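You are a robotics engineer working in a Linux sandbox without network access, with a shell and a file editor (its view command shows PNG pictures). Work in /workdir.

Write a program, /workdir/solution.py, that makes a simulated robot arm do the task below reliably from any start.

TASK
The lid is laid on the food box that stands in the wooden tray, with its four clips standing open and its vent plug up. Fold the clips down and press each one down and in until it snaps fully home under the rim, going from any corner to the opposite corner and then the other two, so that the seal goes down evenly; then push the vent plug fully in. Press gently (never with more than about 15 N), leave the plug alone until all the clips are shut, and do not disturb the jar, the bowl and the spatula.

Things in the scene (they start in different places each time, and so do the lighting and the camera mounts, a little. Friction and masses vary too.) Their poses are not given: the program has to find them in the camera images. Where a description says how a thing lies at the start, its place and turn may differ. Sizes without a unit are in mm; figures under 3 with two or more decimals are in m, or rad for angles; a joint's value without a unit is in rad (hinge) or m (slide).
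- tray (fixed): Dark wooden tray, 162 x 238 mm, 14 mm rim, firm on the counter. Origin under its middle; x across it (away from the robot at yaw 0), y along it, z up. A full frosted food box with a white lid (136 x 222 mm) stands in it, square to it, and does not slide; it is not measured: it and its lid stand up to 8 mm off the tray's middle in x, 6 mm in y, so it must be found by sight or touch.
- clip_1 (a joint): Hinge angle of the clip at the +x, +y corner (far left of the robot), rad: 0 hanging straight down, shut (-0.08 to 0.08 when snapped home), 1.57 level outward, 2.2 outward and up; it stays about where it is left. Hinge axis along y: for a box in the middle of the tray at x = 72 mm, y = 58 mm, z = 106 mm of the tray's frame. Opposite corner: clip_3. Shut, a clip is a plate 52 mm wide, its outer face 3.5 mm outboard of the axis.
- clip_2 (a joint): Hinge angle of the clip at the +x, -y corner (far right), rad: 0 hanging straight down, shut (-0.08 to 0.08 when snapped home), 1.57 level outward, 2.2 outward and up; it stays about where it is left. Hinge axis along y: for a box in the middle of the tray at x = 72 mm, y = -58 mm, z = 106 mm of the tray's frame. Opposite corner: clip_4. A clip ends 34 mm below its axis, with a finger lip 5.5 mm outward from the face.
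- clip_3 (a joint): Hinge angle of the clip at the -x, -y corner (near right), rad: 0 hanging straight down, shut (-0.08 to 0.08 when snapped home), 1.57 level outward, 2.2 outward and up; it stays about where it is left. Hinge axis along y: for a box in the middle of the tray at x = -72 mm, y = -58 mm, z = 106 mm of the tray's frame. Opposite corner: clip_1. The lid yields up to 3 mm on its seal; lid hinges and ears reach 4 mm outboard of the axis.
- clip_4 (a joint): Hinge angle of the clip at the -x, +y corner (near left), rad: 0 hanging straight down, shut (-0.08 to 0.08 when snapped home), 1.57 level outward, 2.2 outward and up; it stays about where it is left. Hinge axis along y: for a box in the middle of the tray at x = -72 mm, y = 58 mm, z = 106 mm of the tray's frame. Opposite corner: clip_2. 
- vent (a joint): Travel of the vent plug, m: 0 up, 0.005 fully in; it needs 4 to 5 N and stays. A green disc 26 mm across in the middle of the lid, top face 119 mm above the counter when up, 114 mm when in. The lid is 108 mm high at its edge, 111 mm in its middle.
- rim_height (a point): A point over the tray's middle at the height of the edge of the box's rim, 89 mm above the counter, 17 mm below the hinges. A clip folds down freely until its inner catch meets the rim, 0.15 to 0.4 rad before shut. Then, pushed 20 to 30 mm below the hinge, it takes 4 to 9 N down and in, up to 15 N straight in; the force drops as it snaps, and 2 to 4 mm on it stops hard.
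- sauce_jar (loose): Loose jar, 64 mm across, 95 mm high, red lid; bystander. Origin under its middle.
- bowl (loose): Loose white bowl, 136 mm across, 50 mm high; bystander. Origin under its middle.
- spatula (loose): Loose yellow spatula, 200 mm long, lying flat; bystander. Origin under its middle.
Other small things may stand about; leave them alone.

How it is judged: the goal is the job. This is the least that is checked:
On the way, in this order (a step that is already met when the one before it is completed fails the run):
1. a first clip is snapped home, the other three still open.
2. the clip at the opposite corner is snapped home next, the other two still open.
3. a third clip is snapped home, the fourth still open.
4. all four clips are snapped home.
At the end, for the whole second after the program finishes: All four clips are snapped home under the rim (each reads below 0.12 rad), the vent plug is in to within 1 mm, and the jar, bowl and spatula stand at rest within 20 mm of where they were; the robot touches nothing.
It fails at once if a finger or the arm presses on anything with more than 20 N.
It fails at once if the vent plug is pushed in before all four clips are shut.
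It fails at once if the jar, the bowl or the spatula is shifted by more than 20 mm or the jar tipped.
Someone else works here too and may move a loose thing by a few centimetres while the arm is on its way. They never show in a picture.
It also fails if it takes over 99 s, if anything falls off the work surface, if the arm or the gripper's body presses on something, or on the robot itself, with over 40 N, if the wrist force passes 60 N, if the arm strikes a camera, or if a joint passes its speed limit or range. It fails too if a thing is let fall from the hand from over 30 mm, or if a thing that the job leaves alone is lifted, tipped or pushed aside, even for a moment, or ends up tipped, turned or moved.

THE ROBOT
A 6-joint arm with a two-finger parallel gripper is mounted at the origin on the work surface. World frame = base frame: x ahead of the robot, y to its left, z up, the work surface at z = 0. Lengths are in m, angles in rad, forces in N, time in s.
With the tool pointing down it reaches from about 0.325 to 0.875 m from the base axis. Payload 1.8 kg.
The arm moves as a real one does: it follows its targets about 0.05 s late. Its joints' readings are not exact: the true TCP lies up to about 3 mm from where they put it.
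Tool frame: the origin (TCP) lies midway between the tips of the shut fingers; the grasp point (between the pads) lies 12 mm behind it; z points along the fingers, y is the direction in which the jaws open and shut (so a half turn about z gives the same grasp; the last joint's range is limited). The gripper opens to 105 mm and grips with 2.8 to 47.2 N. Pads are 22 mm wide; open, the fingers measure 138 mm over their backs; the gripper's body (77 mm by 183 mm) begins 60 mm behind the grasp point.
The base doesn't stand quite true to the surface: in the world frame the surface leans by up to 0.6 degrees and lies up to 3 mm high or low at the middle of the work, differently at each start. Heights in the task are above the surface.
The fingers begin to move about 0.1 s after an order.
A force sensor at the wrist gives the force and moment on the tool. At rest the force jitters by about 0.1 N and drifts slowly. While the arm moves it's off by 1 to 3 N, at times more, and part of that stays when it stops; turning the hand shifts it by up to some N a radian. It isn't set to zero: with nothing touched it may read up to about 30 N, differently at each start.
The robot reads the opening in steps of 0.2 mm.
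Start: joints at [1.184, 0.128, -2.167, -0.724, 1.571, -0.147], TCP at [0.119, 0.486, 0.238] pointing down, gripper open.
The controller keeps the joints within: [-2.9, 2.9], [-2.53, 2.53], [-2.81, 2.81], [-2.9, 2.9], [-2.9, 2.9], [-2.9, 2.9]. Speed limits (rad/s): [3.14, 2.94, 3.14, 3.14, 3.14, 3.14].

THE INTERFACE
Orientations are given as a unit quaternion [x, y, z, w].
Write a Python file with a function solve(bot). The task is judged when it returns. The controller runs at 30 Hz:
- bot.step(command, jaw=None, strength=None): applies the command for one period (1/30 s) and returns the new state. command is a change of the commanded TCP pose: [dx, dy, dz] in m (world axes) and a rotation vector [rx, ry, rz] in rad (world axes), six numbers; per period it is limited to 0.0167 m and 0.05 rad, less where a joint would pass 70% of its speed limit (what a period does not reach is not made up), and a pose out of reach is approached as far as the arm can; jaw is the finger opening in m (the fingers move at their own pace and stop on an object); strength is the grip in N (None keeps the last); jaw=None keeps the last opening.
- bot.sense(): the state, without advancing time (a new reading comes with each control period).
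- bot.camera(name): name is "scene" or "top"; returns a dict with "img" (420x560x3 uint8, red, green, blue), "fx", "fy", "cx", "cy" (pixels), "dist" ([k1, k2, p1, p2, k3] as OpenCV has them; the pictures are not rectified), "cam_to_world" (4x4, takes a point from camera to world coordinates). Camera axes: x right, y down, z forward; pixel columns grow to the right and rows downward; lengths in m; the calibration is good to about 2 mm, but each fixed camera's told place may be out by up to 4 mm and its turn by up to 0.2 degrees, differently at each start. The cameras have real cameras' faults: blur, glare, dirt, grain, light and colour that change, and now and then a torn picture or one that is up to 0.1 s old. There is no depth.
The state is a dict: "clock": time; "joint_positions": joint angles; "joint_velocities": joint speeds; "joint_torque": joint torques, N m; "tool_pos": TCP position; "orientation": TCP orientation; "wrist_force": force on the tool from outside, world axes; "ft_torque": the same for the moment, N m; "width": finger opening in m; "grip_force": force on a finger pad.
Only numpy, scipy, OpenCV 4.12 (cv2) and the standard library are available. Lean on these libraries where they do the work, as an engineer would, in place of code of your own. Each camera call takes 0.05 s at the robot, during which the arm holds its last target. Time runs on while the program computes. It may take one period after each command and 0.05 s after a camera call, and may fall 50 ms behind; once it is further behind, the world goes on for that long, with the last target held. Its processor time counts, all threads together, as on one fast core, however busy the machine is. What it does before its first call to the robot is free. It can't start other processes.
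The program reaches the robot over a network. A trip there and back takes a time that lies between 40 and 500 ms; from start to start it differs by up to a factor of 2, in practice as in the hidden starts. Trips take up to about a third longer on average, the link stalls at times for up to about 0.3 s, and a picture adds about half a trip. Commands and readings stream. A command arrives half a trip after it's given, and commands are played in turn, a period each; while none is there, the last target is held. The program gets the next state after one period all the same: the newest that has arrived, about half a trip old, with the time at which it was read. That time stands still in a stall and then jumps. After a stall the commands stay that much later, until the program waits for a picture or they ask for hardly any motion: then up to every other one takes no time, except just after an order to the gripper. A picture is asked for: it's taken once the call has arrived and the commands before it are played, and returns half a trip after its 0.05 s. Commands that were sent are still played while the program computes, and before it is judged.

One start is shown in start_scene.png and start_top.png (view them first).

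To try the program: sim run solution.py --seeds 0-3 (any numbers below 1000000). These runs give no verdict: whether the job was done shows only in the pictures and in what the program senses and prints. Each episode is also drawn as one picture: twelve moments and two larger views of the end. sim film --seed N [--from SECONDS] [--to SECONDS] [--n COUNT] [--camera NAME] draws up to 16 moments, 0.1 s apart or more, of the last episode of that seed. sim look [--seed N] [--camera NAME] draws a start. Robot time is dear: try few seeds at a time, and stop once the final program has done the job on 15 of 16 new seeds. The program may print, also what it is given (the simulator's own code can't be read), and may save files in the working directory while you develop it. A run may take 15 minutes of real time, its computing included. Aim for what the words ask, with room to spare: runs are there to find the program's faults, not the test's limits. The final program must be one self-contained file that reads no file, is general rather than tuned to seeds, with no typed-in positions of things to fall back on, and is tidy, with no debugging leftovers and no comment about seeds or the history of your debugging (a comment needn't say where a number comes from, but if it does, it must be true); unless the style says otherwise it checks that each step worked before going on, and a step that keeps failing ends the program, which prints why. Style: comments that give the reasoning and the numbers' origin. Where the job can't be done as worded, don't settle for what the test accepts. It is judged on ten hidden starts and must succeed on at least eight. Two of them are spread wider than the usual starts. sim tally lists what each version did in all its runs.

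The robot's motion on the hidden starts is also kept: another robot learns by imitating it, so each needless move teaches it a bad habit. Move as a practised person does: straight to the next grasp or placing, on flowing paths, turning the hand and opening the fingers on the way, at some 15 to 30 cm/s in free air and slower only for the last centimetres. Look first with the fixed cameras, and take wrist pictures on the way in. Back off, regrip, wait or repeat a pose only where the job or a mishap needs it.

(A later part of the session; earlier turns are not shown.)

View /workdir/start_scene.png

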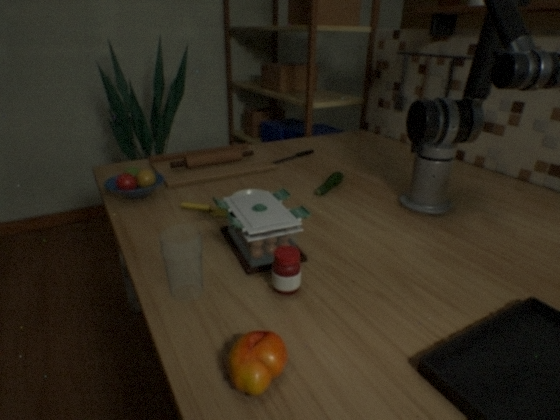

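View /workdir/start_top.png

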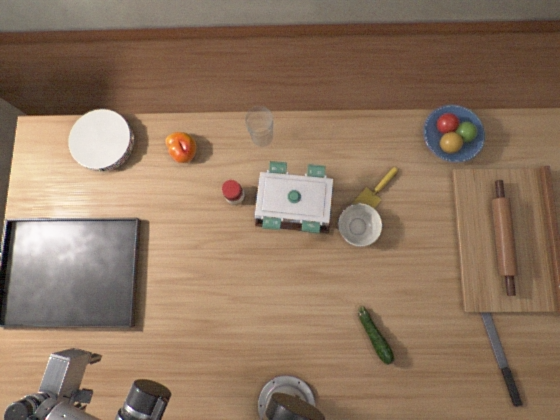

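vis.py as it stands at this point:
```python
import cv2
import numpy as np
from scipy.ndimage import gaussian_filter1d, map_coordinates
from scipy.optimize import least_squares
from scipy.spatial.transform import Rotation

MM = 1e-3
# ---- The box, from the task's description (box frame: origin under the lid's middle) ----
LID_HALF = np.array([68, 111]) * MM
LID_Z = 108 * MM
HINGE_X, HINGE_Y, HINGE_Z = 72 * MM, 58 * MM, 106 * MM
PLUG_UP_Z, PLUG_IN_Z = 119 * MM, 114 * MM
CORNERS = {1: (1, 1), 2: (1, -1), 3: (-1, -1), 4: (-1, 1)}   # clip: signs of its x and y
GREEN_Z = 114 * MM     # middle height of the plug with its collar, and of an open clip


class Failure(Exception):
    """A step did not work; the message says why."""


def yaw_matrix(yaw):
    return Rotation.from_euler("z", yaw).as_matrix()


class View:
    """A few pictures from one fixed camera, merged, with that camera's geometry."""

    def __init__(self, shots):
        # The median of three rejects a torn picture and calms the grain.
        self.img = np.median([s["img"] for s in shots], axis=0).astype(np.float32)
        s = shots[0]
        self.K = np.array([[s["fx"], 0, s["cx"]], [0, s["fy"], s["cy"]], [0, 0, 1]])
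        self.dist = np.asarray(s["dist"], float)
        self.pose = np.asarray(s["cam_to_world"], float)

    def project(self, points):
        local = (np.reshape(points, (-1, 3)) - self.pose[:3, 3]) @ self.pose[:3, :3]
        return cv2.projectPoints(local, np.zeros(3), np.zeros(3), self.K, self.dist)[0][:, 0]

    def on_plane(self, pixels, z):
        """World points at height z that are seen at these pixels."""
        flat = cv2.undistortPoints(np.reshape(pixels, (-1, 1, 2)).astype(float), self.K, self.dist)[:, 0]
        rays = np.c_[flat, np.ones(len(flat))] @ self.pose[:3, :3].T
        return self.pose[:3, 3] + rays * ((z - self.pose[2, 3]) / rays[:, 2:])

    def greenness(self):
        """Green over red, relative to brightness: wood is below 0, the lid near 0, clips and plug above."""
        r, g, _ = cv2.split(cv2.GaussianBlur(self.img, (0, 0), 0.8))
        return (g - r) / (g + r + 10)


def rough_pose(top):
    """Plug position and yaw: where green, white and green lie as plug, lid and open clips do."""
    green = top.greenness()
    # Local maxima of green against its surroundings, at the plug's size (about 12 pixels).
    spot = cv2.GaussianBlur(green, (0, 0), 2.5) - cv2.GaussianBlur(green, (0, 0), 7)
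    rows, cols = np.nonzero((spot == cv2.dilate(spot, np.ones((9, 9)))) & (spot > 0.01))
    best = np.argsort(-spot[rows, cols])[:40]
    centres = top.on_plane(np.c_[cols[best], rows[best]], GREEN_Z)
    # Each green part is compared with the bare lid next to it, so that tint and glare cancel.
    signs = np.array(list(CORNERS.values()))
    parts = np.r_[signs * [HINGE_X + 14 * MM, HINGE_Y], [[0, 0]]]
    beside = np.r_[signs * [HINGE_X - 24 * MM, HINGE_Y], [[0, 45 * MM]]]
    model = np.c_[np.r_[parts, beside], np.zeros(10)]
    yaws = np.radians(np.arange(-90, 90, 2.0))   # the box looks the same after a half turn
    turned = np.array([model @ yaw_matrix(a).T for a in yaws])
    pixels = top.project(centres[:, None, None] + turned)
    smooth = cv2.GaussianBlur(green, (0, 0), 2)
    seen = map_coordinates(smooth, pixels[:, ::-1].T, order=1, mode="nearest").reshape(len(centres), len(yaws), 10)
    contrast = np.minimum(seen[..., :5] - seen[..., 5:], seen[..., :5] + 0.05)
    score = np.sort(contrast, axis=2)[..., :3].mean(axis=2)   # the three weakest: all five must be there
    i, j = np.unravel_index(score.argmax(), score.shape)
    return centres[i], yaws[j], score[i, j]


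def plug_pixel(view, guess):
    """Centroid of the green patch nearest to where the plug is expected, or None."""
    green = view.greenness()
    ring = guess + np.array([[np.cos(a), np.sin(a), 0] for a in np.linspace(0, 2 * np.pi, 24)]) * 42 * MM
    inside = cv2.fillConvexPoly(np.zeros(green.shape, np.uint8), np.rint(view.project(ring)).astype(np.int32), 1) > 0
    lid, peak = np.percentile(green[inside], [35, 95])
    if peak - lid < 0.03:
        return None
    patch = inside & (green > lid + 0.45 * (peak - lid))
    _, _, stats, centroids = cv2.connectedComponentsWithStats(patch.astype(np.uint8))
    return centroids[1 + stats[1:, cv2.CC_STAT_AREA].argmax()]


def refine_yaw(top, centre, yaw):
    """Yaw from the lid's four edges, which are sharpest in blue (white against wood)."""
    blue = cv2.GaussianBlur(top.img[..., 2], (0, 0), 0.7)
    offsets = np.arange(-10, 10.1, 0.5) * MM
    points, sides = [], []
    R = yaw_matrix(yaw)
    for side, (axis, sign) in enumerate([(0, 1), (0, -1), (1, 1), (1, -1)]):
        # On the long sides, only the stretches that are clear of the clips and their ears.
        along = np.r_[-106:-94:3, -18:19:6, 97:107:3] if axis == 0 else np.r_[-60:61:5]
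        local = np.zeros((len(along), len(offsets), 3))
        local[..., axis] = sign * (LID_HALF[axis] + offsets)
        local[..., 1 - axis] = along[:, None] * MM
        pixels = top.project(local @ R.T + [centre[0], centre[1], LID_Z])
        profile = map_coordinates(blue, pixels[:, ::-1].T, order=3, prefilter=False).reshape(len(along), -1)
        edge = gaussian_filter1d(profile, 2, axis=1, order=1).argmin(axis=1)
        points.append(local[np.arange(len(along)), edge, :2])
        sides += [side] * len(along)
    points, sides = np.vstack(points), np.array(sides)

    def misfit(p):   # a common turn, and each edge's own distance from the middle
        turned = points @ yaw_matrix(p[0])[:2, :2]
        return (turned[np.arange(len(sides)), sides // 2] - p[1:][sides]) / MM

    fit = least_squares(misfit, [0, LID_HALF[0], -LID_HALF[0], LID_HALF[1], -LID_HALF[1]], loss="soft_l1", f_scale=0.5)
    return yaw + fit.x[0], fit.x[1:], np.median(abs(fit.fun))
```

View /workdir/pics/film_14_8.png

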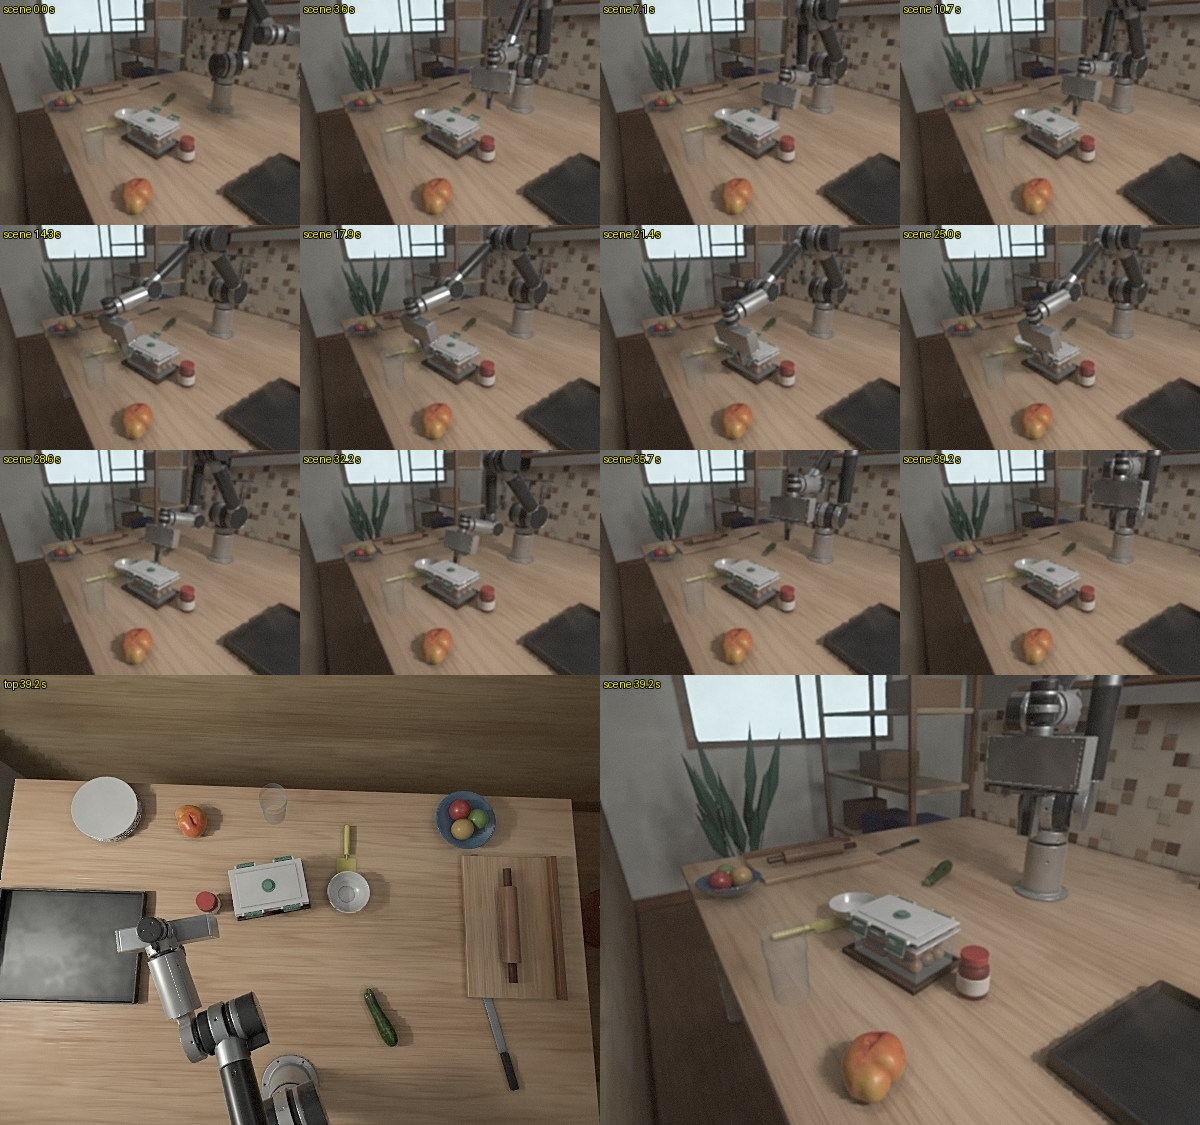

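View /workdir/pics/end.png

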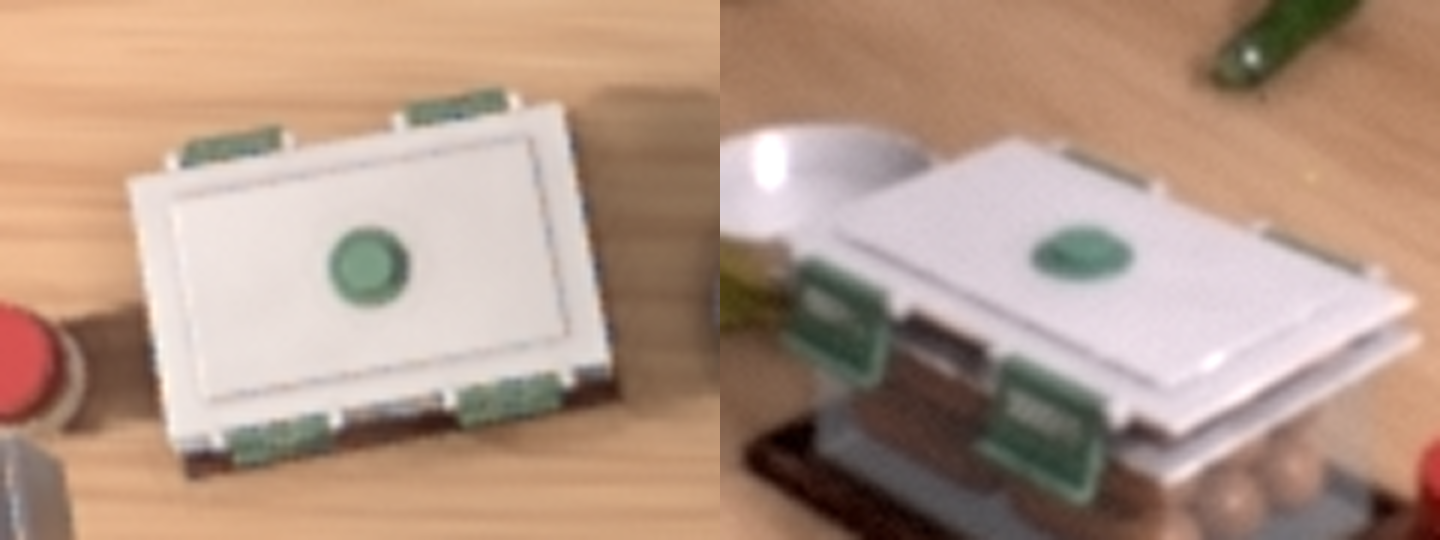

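```bash
cd /workdir; cat > gl.py <<'E'
import pickle
from vis import *
ims=[]
for g in (8,1):
  d=pickle.load(open(f'data/g{g}.pkl','rb'))
  for n in ('top','scene'):
    v=View(d[n]);x,y=v.project(np.array([.83,.05,.06]))[0].astype(int)
    im=np.mean([c['img'] for c in d[n]],0)[y-50:y+50,x-40:x+40,::-1];im=(im-im.min())*255/np.ptp(im)
    im=cv2.resize(im.astype('u1'),None,fx=5,fy=5,interpolation=cv2.INTER_CUBIC)
    for z,col in ((0,(0,0,255)),(.11,(0,255,0)),(.13,(255,0,0))):
        a=np.linspace(0,6.28,16);P=np.c_[.83+.037*np.cos(a),.05+.037*np.sin(a),0*a+z]
        for q in (v.project(P)-[x-40,y-50]+.5)*5: cv2.circle(im,tuple(q.astype(int)),1,col,-1)
    ims.append(im)
cv2.imwrite('pics/gl.png',np.hstack(ims))
E
python3 gl.py
```

View /workdir/pics/gl.png

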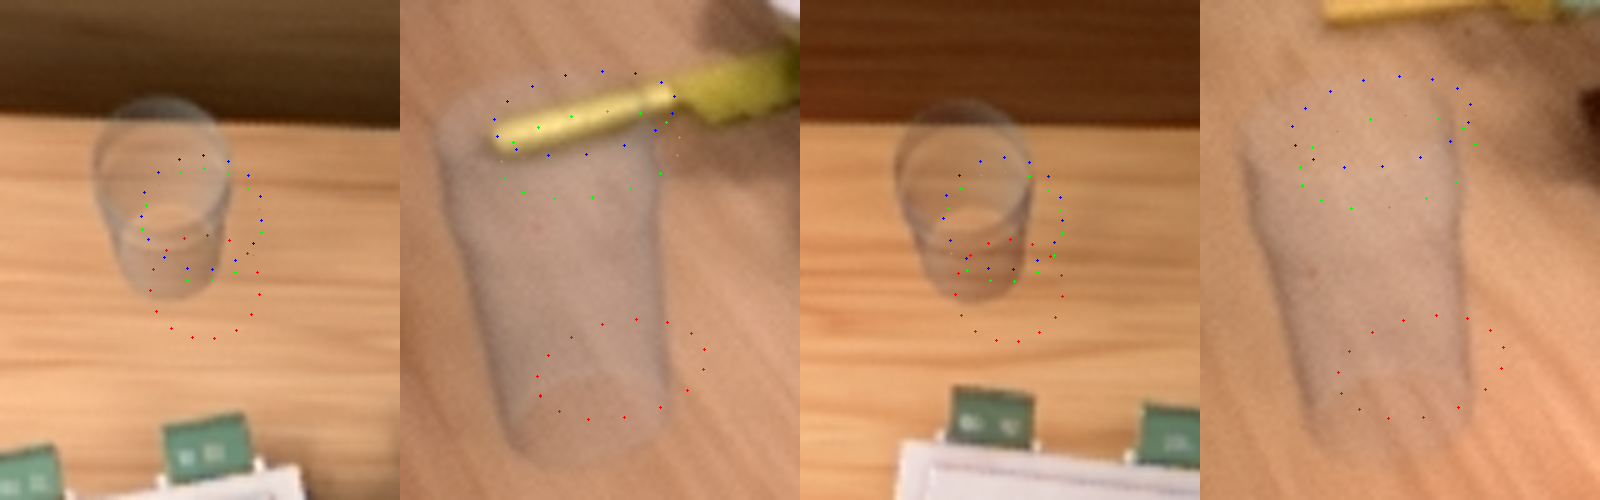

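```bash
cd /workdir; cat > solution.py <<'E'
"""Snap the four clips of a food box shut, crosswise, then push its vent plug in.

The two fixed cameras place the box to a few millimetres. The shut fingers then
sweep each clip down in one arc and press it home under force feedback, which
takes up what the cameras missed.

Clip coordinates, in mm: u is outward from the hinge axis and z is up from it.
They give the place of the fingertips' inner edge, the one that meets the clip.
"""
from collections import deque

import cv2
import numpy as np
from scipy.interpolate import PchipInterpolator
from scipy.ndimage import gaussian_filter1d, map_coordinates
from scipy.optimize import least_squares
from scipy.spatial.transform import Rotation

MM = 1e-3
DT = 1 / 30

# ---- The box, from the task's description; its frame starts under the lid's middle ----
LID_HALF = np.array([68, 111]) * MM
LID_Z = 108 * MM
HINGE_X, HINGE_Y, HINGE_Z = 72 * MM, 58 * MM, 106 * MM
PLUG_UP_Z, PLUG_TRAVEL = 119 * MM, 5 * MM
FACE_U = 3.5            # mm: the outer face of a shut clip
CORNERS = {1: (1, 1), 2: (1, -1), 3: (-1, -1), 4: (-1, 1)}    # clip: signs of its x and y
# Clip 1 is on the side the arm comes from, and its fold goes on outward, the way
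# the hand is already moving. After the opposite corner, clip 4 is the nearer one.
ORDER = (1, 3, 4, 2)
GREEN_Z = 114 * MM      # about the middle height of the plug and of an open clip

# ---- The hand ----
TIP_HALF = 11.0         # mm: half the pads' width, from the TCP to the inner edge
# Leaning the hand outward by 12 degrees keeps the fingers 5 mm clear of the hinge
# while their tips press 26 mm below it.
LEAN = np.radians(12)
FREE_SPEED, FOLD_SPEED = 0.25, 0.06     # m/s
ACCELERATION = 0.6                      # m/s^2

# ---- The fold, as (u, z, share of the lean) ----
# An open clip reaches at most 28 mm above its hinge, so z = 45 passes over everything.
OVER_Z = 45
# The flat tip first follows the circle of the clip's lip, with the lip under its
# middle and the hand upright, so that friction cannot jam a steeply raised clip.
# Lower down the inner edge takes over, on the face, 23 mm from the hinge. The arc
# ends near 0.65 rad, well before the catch can meet the rim (0.4 rad).
FOLD = [(8, 30, 0), (19, 17, 0.3), (22, 0, 0.8), (20, -11, 1), (17, -16, 1)]
# From there the press aims at the shut face 26 mm below the hinge, just above the lip.
PRESS_PATH = np.array([-0.8, -0.6])
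PRESS_FORCE_DIRECTION = np.array([0.76, 0.65])    # felt as out and up: 40 degrees

# ---- Pressing ----
FORCE_CAP = 13.0        # N: the advance dies away here, short of the 15 N allowed
FORCE_FIRM = 10.5       # N: more than a clip (9 N) or the plug (5 N) can hold out against
FORCE_TOUCH = 3.0       # N: above the sensor's error in slow motion, below any catch
FORCE_ABORT = 16.0      # N
# The arm's stiffness along the push in N/mm, rounded up from trial presses. It is
# soft when it draws down and toward its base, and stiff when it pushes down and away.
STIFFNESS_FAR, STIFFNESS_NEAR, STIFFNESS_DOWN = 3.5, 9.0, 5.0
ATTEMPTS = 3


class Failure(Exception):
    """A step did not work; the message says why."""


def yaw_matrix(yaw):
    return Rotation.from_euler("z", yaw).as_matrix()


# ======================================= Seeing =======================================

class View:
    """Three pictures from one fixed camera, merged, with that camera's geometry."""

    def __init__(self, bot, name):
        shots = [bot.camera(name) for _ in range(3)]
        # The median of three rejects a torn picture and calms the grain.
        self.img = np.median([s["img"] for s in shots], axis=0).astype(np.float32)
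        s = shots[0]
        self.K = np.array([[s["fx"], 0, s["cx"]], [0, s["fy"], s["cy"]], [0, 0, 1]])
        self.dist = np.asarray(s["dist"], float)
        pose = np.asarray(s["cam_to_world"], float)
        self.axes, self.place = pose[:3, :3], pose[:3, 3]
        # Green over red, relative to brightness: wood is below 0, the lid near 0,
        # the clips and the plug above.
        red, green, _ = cv2.split(cv2.GaussianBlur(self.img, (0, 0), 0.8))
        self.green = (green - red) / (green + red + 10)

    def project(self, points):
        local = (np.reshape(points, (-1, 3)) - self.place) @ self.axes
        return cv2.projectPoints(local, np.zeros(3), np.zeros(3), self.K, self.dist)[0][:, 0]

    def sample(self, image, points):
        """The image's values where these world points are seen."""
        cols, rows = self.project(points).T
        return map_coordinates(image, [rows, cols], order=1, mode="nearest").reshape(points.shape[:-1])

    def on_plane(self, pixels, z):
        """The world points at height z that are seen at these pixels."""
        pixels = np.reshape(pixels, (-1, 1, 2)).astype(float)
        flat = cv2.undistortPoints(pixels, self.K, self.dist)[:, 0]
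        rays = np.c_[flat, np.ones(len(flat))] @ self.axes.T
        return self.place + rays * ((z - self.place[2]) / rays[:, 2:])


def rough_pose(top):
    """Plug position, yaw and a score: where green lies as the plug and four open clips do."""
    # Candidates for the plug: green spots of its size, about 12 pixels across.
    spot = cv2.GaussianBlur(top.green, (0, 0), 2.5) - cv2.GaussianBlur(top.green, (0, 0), 7)
    rows, cols = np.nonzero(spot == cv2.dilate(spot, np.ones((9, 9))))
    best = np.argsort(-spot[rows, cols])[:40]
    centres = top.on_plane(np.c_[cols[best], rows[best]], GREEN_Z)
    # Each green part is compared with the bare lid beside it, so that tint and glare cancel.
    signs = np.array(list(CORNERS.values()))
    parts = np.r_[signs * [HINGE_X + 14 * MM, HINGE_Y], [[0, 0]]]
    beside = np.r_[signs * [HINGE_X - 24 * MM, HINGE_Y], [[0, 45 * MM]]]
    model = np.c_[np.r_[parts, beside], np.zeros(10)]
    yaws = np.radians(np.arange(-90, 90, 2))    # the box looks the same after a half turn
    turned = np.array([model @ yaw_matrix(yaw).T for yaw in yaws])
    seen = top.sample(cv2.GaussianBlur(top.green, (0, 0), 2), centres[:, None, None] + turned)
    # A part must also not be red itself, or lid against wood would pass for it.
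    contrast = np.minimum(seen[..., :5] - seen[..., 5:], seen[..., :5] + 0.05)
    score = np.sort(contrast, axis=2)[..., :3].mean(axis=2)    # judged by its three weakest parts
    i, j = np.unravel_index(score.argmax(), score.shape)
    return centres[i], yaws[j], score[i, j]


def plug_point(view, guess):
    """Where this camera sees the plug's centre, on the plane GREEN_Z; None if it does not."""
    # A ring of 42 mm holds the plug with some lid round it, and none of the clips.
    angles = np.linspace(0, 2 * np.pi, 24)
    ring = view.project(guess + 42 * MM * np.c_[np.cos(angles), np.sin(angles), 0 * angles])
    inside = cv2.fillConvexPoly(np.zeros(view.green.shape, np.uint8), np.rint(ring).astype(np.int32), 1) > 0
    if not inside.any():
        return None
    lid, plug = np.percentile(view.green[inside], [35, 95])
    if plug - lid < 0.02:
        return None
    patch = inside & (view.green > lid + 0.45 * (plug - lid))
    _, _, stats, centroids = cv2.connectedComponentsWithStats(patch.astype(np.uint8))
    return view.on_plane(centroids[1 + stats[1:, cv2.CC_STAT_AREA].argmax()], GREEN_Z)[0]


def fit_lid_edges(top, centre, yaw):
    """A better yaw from the lid's four edges, and the median misfit of their points in mm."""
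    blue = cv2.GaussianBlur(top.img[..., 2], (0, 0), 0.7)    # white on wood is sharpest in blue
    offsets = np.arange(-10, 10.1, 0.5) * MM
    points, sides = [], []
    for side, (axis, sign) in enumerate([(0, 1), (0, -1), (1, 1), (1, -1)]):
        # On the long sides, only the stretches that are clear of the clips and their ears.
        along = np.r_[-106:-94:3, -18:19:6, 97:107:3] if axis == 0 else np.r_[-60:61:5]
        local = np.zeros((len(along), len(offsets), 3))
        local[..., axis] = sign * (LID_HALF[axis] + offsets)
        local[..., 1 - axis] = along[:, None] * MM
        profiles = top.sample(blue, local @ yaw_matrix(yaw).T + [*centre[:2], LID_Z])
        steepest = gaussian_filter1d(profiles, 3, axis=1, order=1).argmin(axis=1)
        points.append(local[np.arange(len(along)), steepest, :2])
        sides += [side] * len(along)
    points, sides = np.vstack(points), np.array(sides)

    def misfit(p):    # one turn for all; each edge has its own distance, since glare swells the lid
        turned = points @ yaw_matrix(p[0])[:2, :2]
        return (turned[np.arange(len(sides)), sides // 2] - p[1:][sides]) / MM

    start = np.r_[0, np.repeat(LID_HALF, 2) * [1, -1, 1, -1]]
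    fit = least_squares(misfit, start, loss="soft_l1", f_scale=0.5)
    return yaw + fit.x[0], np.median(np.abs(fit.fun))


def triangulate(sightings):
    """The plug's place from (view, point) pairs and from its known height."""
    # Each camera's ray misses by about 3 mm; the counter's height is good to about 2 mm.
    rows, values = [[0, 0, 1 / 2]], [GREEN_Z / 2]
    for view, point in sightings:
        ray = (point - view.place) / np.linalg.norm(point - view.place)
        across = (np.eye(3) - np.outer(ray, ray)) / 3
        rows += list(across)
        values += list(across @ point)
    return np.linalg.lstsq(np.array(rows), np.array(values), rcond=None)[0]


def find_box(bot):
    for _ in range(ATTEMPTS):
        top = View(bot, "top")
        guess, yaw, score = rough_pose(top)
        plug = plug_point(top, guess) if score > 0.015 else None
        if plug is None:
            continue
        for _ in range(2):
            yaw, misfit = fit_lid_edges(top, plug, yaw)
        if misfit > 1.5:    # half a pixel
            continue
        sightings = [(top, plug)]
        scene = View(bot, "scene")
        second = plug_point(scene, plug)
        # The scene camera is often dark: it counts only if it agrees within the cameras' errors.
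        if second is not None and np.linalg.norm(second - plug) < 22 * MM:
            sightings.append((scene, second))
        return Box(triangulate(sightings) - [0, 0, GREEN_Z], yaw)
    raise Failure("the top camera does not show a lid with a plug and four open clips")


# ======================================= Moving =======================================

class Box:
    """The box's frame. Poses of the hand are [x, y, z, yaw, lean], in the world."""

    def __init__(self, origin, yaw):
        self.origin, self.yaw, self.axes = origin, yaw, yaw_matrix(yaw)

    def pose(self, local, lean=0.0):
        # The jaws' direction lies along the box, so both fingers bear on a clip side by side.
        return np.r_[self.origin + self.axes @ local, self.yaw, lean]

    def clip_pose(self, clip, u, z, share=1.0, inset=0.0):
        """The pose that puts the inner edge at (u, z), inset mm toward the side's middle."""
        sx, sy = CORNERS[clip]
        lean = share * LEAN
        return self.pose([sx * (HINGE_X + (u + TIP_HALF * np.cos(lean)) * MM),
                          sy * (HINGE_Y - inset * MM),
                          HINGE_Z + (z - TIP_HALF * np.sin(lean)) * MM], sx * lean)

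    def clip_axes(self, clip):
        """The directions of u and z, as rows."""
        return np.array([CORNERS[clip][0] * self.axes[:, 0], self.axes[:, 2]])


class Arm:
    """Streams poses to the robot, fingers shut, and keeps the latest readings."""

    def __init__(self, bot):
        self.bot = bot
        self.state = bot.sense()
        self.rotation = Rotation.from_quat(self.state["orientation"])
        self.target = np.r_[self.state["tool_pos"], self.rotation.as_euler("ZYX")[:2]]
        self.forces = deque([self.state["wrist_force"]], maxlen=12)
        self.stale = 0    # periods since the last new reading

    def step(self, pose):
        rotation = Rotation.from_euler("ZYX", [pose[3], pose[4], np.pi])
        command = np.r_[pose[:3] - self.target[:3], (rotation * self.rotation.inv()).as_rotvec()]
        state = self.bot.step(command, jaw=0.0, strength=20)
        self.stale = self.stale + 1 if state["clock"] == self.state["clock"] else 0
        self.state, self.target, self.rotation = state, np.array(pose), rotation
        if not self.stale:
            self.forces.append(state["wrist_force"])

    def free_force(self):
        """The sensor's zero, if nothing has been pressed in the last 0.4 s."""
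        return np.median(self.forces, axis=0)

    def follow(self, way, end_speed=0.0):
        """Flow through (pose, top speed on the way to it) pairs without stopping."""
        poses = np.array([self.target] + [pose for pose, _ in way])
        weights = [1, 1, 1, 0.25, 0.25]    # a radian counts as 0.25 m: 1 rad/s at full speed
        knots = np.r_[0, np.cumsum(np.linalg.norm(np.diff(poses, axis=0) * weights, axis=1))]
        # Shape-preserving in the box's axes, so the path never bulges past a waypoint toward it.
        turn = np.eye(5)
        turn[:3, :3] = yaw_matrix(poses[-1, 3])
        curve = PchipInterpolator(knots, poses @ turn)
        s = np.linspace(0, knots[-1], 400)
        moves = np.diff(curve(s), axis=0) * weights
        ds = np.linalg.norm(moves, axis=1)
        bend = np.linalg.norm(np.diff(moves / ds[:, None], axis=0), axis=1) / ds[1:]
        v = np.array([speed for _, speed in way])[np.searchsorted(knots, s[1:-1]) - 1]
        v = np.r_[0, np.minimum(v, np.sqrt(2 * ACCELERATION / (bend + 1e-6))), end_speed]
        for i in range(len(ds)):
            v[i + 1] = min(v[i + 1], np.sqrt(v[i] ** 2 + 2 * ACCELERATION * ds[i]))
        for i in reversed(range(len(ds))):
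            v[i] = min(v[i], np.sqrt(v[i + 1] ** 2 + 2 * ACCELERATION * ds[i]))
        t = np.r_[0, np.cumsum(2 * ds / (v[1:] + v[:-1]))]
        ticks = np.linspace(0, t[-1], int(np.ceil(t[-1] / DT)) + 1)[1:]
        for pose in curve(np.interp(ticks, t, s)) @ turn.T:
            self.step(pose)


def press(arm, axes, path, force_direction, stiffness, free_run, reach):
    """Push on slowly until something stops the fingers hard.

    axes: two world directions, as rows, in which path and force_direction are given.
    free_run: the mm within which no hard stop can lie; reach: the mm at which to give up.
    Returns whether a hard stop was met, how far the fingers went under load before it,
    and how far they went in all, along both axes; lengths are in mm.
    """
    start = arm.target.copy()
    across = np.array([-force_direction[1], force_direction[0]])
    sent = np.zeros(2)
    unfelt = deque(maxlen=8)    # advances sent but not yet in a reading: trip and lag take about 0.25 s
    recent = deque(maxlen=7)    # (force, depth) of the last 0.2 s
    zero, touched, peak, snapped = arm.free_force(), None, 0.0, False
    speed = 12.0
    for tick in range(int(14 / DT)):
        if tick < 6:    # these readings still come from the free approach, and at nearly this speed
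            zero = arm.free_force()
        felt = np.mean(list(arm.forces)[-2:], axis=0) - zero
        force, in_plane = np.linalg.norm(felt), axes @ felt
        went = axes @ (arm.state["tool_pos"] - start[:3]) / MM
        depth = went @ path
        load = in_plane @ force_direction
        if touched is None and load > FORCE_TOUCH:
            touched = depth
        peak = max(peak, load)
        snapped |= peak > FORCE_TOUCH and load < 0.6 * peak and depth - touched > 2
        if not arm.stale:
            recent.append((load, depth))
        given = 0.0 if touched is None else depth - touched
        # After a snap has been felt, the next steep rise can only be the stop. Without
        # one, the fingers must stand still under more force than any catch can take.
        firm = len(recent) == recent.maxlen and min(f for f, _ in recent) > FORCE_FIRM
        if (snapped and load > 7) or (firm and depth - recent[0][1] < 0.2):
            return True, given, went
        if force > FORCE_ABORT or sent @ path > reach:
            break
        # Advance only by what keeps the force under the cap even if a stop has already
        # been met and the reading has not arrived yet.
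        ahead = sent @ path < free_run and touched is None
        room = (FORCE_CAP - force) / (stiffness / 2.5 if ahead else stiffness) - sum(unfelt)
        speed = np.clip(room / 0.12, 0, min(speed + 1, 12))
        # The arm gives way sideways under load, so steer the force back onto its line:
        # for a clip, the downward part is what squeezes the seal and frees the catch.
        steer = -0.35 * (in_plane @ across) * across if force > FORCE_TOUCH else 0
        if arm.stale > 1:    # the link has stalled: do not push on blind
            speed, steer = 0.0, 0
        unfelt.append(speed * DT)
        sent = sent + (speed * path + steer) * DT
        arm.step(start + np.r_[sent @ axes * MM, 0, 0])
    return False, given, went


# ======================================= The job =======================================

def way_off(arm, box, clip):
    """Waypoints from a pressed clip: ease off it, then rise clear of the hinge's ears."""
    eased = arm.target + np.r_[np.array([7, 6]) @ box.clip_axes(clip) * MM, 0, 0]
    return [(eased, FOLD_SPEED), (box.clip_pose(clip, 16, 12, 0.7), FREE_SPEED)]


def way_between(box, last, clip):
    """Waypoints from beside the last clip to above the next one."""
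    over = (box.clip_pose(clip, -6, OVER_Z, 0), FREE_SPEED)
    if CORNERS[last][0] == CORNERS[clip][0]:
        # Along one side: be up before the fingers come level with the open clip.
        return [(box.clip_pose(last, 4, OVER_Z - 3, 0.2, inset=45), FREE_SPEED),
                (box.clip_pose(clip, 0, OVER_Z - 3, 0, inset=12), FREE_SPEED)]
    return [(box.clip_pose(last, -2, OVER_Z - 5, 0.4, inset=12), FREE_SPEED), over]


def shut_clip(arm, box, clip, way, doubt):
    """Fold one clip and press it home; doubt is the box's possible error in u, in mm."""
    axes = box.clip_axes(clip)
    stiffness = STIFFNESS_FAR if CORNERS[clip][0] > 0 else STIFFNESS_NEAR
    way = way + [(box.clip_pose(clip, *point), FOLD_SPEED) for point in FOLD]
    start_u = FOLD[-1][0]
    to_face = (start_u - FACE_U) / -PRESS_PATH[0]
    for _ in range(ATTEMPTS):
        arm.follow(way, end_speed=0.012)
        stopped, given, went = press(arm, axes, PRESS_PATH, PRESS_FORCE_DIRECTION, stiffness,
                                     free_run=to_face - doubt - 2, reach=to_face + 20)
        off = start_u + went[0] - FACE_U
        print(f"clip {clip}: stop {stopped}, gave {given:.1f} mm, ended {off:+.1f} mm from its place")
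        # Catch to stop is at least 0.15 rad, or 4 mm at the fingertips. A clip that did not
        # give is shut only if its catch was too light to feel and it lies where it should.
        if stopped and (given > 2.5 or off < 2):
            return off
        way = [(box.clip_pose(clip, 22, -10), FOLD_SPEED), (box.clip_pose(clip, *FOLD[-1]), 0.02)]
    raise Failure(f"clip {clip} does not snap home")


def push_plug(arm, box, way):
    axes = np.array([box.axes[:, 0], box.axes[:, 2]])
    gap = 9    # mm above the plug: more than the errors of the counter and the arm together
    for _ in range(ATTEMPTS):
        way = way + [(box.pose([0, 0, PLUG_UP_Z + 22 * MM]), FREE_SPEED),
                     (box.pose([0, 0, PLUG_UP_Z + gap * MM]), 0.04)]
        arm.follow(way, end_speed=0.012)
        stopped, given, went = press(arm, axes, np.array([0, -1]), np.array([0, 1]), STIFFNESS_DOWN,
                                     free_run=gap - 3, reach=gap + 20)
        print(f"plug: stop {stopped}, gave {given:.1f} mm, {-went[1] - gap:.1f}")
        if stopped:
            return
        way = []
    raise Failure("the vent plug does not go in")


def solve(bot):
    try:
        box = find_box(bot)
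    except Failure as failure:
        print("Stopped:", failure)
        return
    arm = Arm(bot)
    try:
        way, doubt = [(box.clip_pose(ORDER[0], -12, OVER_Z + 5, 0), FREE_SPEED)], 7
        for clip, following in zip(ORDER, ORDER[1:] + (None,)):
            off = shut_clip(arm, box, clip, way, doubt)
            if clip == ORDER[0]:
                # The first shut clip shows where the box really stands across the tray.
                box.origin = box.origin + box.clip_axes(clip)[0] * np.clip(off, -doubt, doubt) * MM
                doubt = 4
            way = way_off(arm, box, clip)
            if following:
                way += way_between(box, clip, following)
        way.append((box.clip_pose(ORDER[-1], -12, OVER_Z - 5, 0.3, inset=15), FREE_SPEED))
        push_plug(arm, box, way)
        print("Done: four clips shut and the plug in.")
    except Failure as failure:
        print("Stopped:", failure)
    # Lift off, along the fingers, so that the robot touches nothing.
    arm.follow([(arm.target + np.r_[arm.rotation.apply([0, 0, -0.06]), 0, 0], FREE_SPEED)])
E
cat > devtail.py <<'E'

import pickle
_solve=solve;_step=Arm.step;_press=press;_fb=find_box;LOG=[];TAG=['go'];BOX=[];N=[0]
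def step(s,pose):
    _step(s,pose);LOG.append((TAG[0],s.target,s.state))
Arm.step=step
def press(arm,*a,**k):
    TAG[0]=f'p{N[0]}';r=_press(arm,*a,**k);TAG[0]=f'b{N[0]}';N[0]+=1;return r
def find_box(bot):
    b=_fb(bot);BOX[:]=[b.origin.copy(),b.yaw];return b
def solve(bot):
    _solve(bot);n=f'data/r_{int(BOX[0][0]*1e3)}_{int(BOX[0][1]*1e3)}.pkl';print(n,np.degrees(BOX[1]).round(1),BOX[0].round(4))
    pics=[[bot.camera(n) for _ in range(1)] for n in ('top','scene')]
    pickle.dump((BOX[0],BOX[1],LOG,pics),open(n,'wb'))
E
cat > plot.py <<'E'
import pickle,sys
import numpy as np,cv2
import solution as S
from scipy.spatial.transform import Rotation
rows=[]
for f in sys.argv[1:]:
    p,y,log,_=pickle.load(open(f,'rb'));R=S.yaw_matrix(y);row=[]
    tags=[l[0] for l in log];n=len({t for t in tags if t[0]=='p'})
    for j in range(min(n,6)):
        i0=tags.index(f'p{j}');i1=tags.index(f'b{j}');L=log[i0-45:i1+15]
        l0=(log[i0][1][:3]-p)@R;plug=abs(l0[0])<.03;sx=np.sign(l0[0])
        z0=np.median([l[2]['wrist_force'] for l in log[i0-6:i0+6]],0)
        t=np.array([l[2]['clock'] for l in L]);t-=log[i0][2]['clock']
        F=np.array([l[2]['wrist_force']-z0 for l in L])@R*[sx,1,1]
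        P=(np.array([l[2]['tool_pos'] for l in L])-p)@R
        u=(sx*P[:,0]-.072)*1e3-10.76;z=(P[:,2]-.106)*1e3+2.3
        if plug: u=(P[:,2]-.114)*1e3;z=-30+0*u
        im=np.full((260,360,3),255,'u1')
        for g in range(0,21,5): cv2.line(im,(0,220-g*10),(360,220-g*10),(200,200,200))
        for g in range(-1,8): cv2.line(im,(60+g*40,0),(60+g*40,260),(230,230,230))
        for v,c in ((F[:,0],(0,0,255)),(F[:,1],(0,190,0)),(F[:,2],(255,0,0)),(np.linalg.norm(F,axis=1),(0,0,0)),(u,(255,0,255)),(z+35,(200,200,0))):
            cv2.polylines(im,[np.c_[60+t*40,220-v*10].astype('i4')],False,c,1,cv2.LINE_AA)
        k=45+i1-i0
        cv2.putText(im,f'{f[7:-4]} {"plug" if plug else "far" if sx>0 else "near"} u{u[k]:.1f} z{z[k]:.1f} F{np.linalg.norm(F,axis=1).max():.1f}',(30,12),0,.42,(0,0,0))
        row.append(im)
    row+=[np.full((260,360,3),255,'u1')]*(5-len(row));rows.append(np.hstack(row[:5]))
cv2.imwrite('pics/plot.png',np.vstack(rows))
E
cat > dev.sh <<'E'
mkdir -p old; mv data/r_* old/ 2>/dev/null; cat solution.py devtail.py > dev.py; sim run dev.py --seeds $1; python3 plot.py data/r_*
E
sh dev.sh 8-9
```

View /workdir/pics/plot.png

```text
seed 8: ran (16.53 s)
  peaks (forces smoothed over 0.04 s; joint_speed as a share of its limit): {'wrist_N': 22.44, 'joint_speed': 0.23}
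  printed:
    clip 1: stop False, gave 0.6 mm, ended +4.4 mm from its place
    clip 1: stop False, gave 0.2 mm, ended +4.8 mm from its place
    clip 1: stop False, gave 0.2 mm, ended +4.7 mm from its place
    Stopped: clip 1 does not snap home
    data/r_589_82.pkl 12.2 [ 0.5899  0.0826 -0.0008]
seed 9: ran (17.73 s)
  peaks (forces smoothed over 0.04 s; joint_speed as a share of its limit): {'wrist_N': 19.99, 'joint_speed': 0.22}
  printed:
    clip 1: stop False, gave 0.6 mm, ended +0.7 mm from its place
    clip 1: stop False, gave 0.5 mm, ended +1.1 mm from its place
    clip 1: stop False, gave 0.5 mm, ended +1.1 mm from its place
    Stopped: clip 1 does not snap home
    data/r_605_-57.pkl 21.2 [ 6.053e-01 -5.760e-02 -6.000e-04]
seed 8 drawn, picture: /workdir/pics/film_16_8.png
seed 9 drawn, picture: /workdir/pics/film_16_9.png
2 run
```

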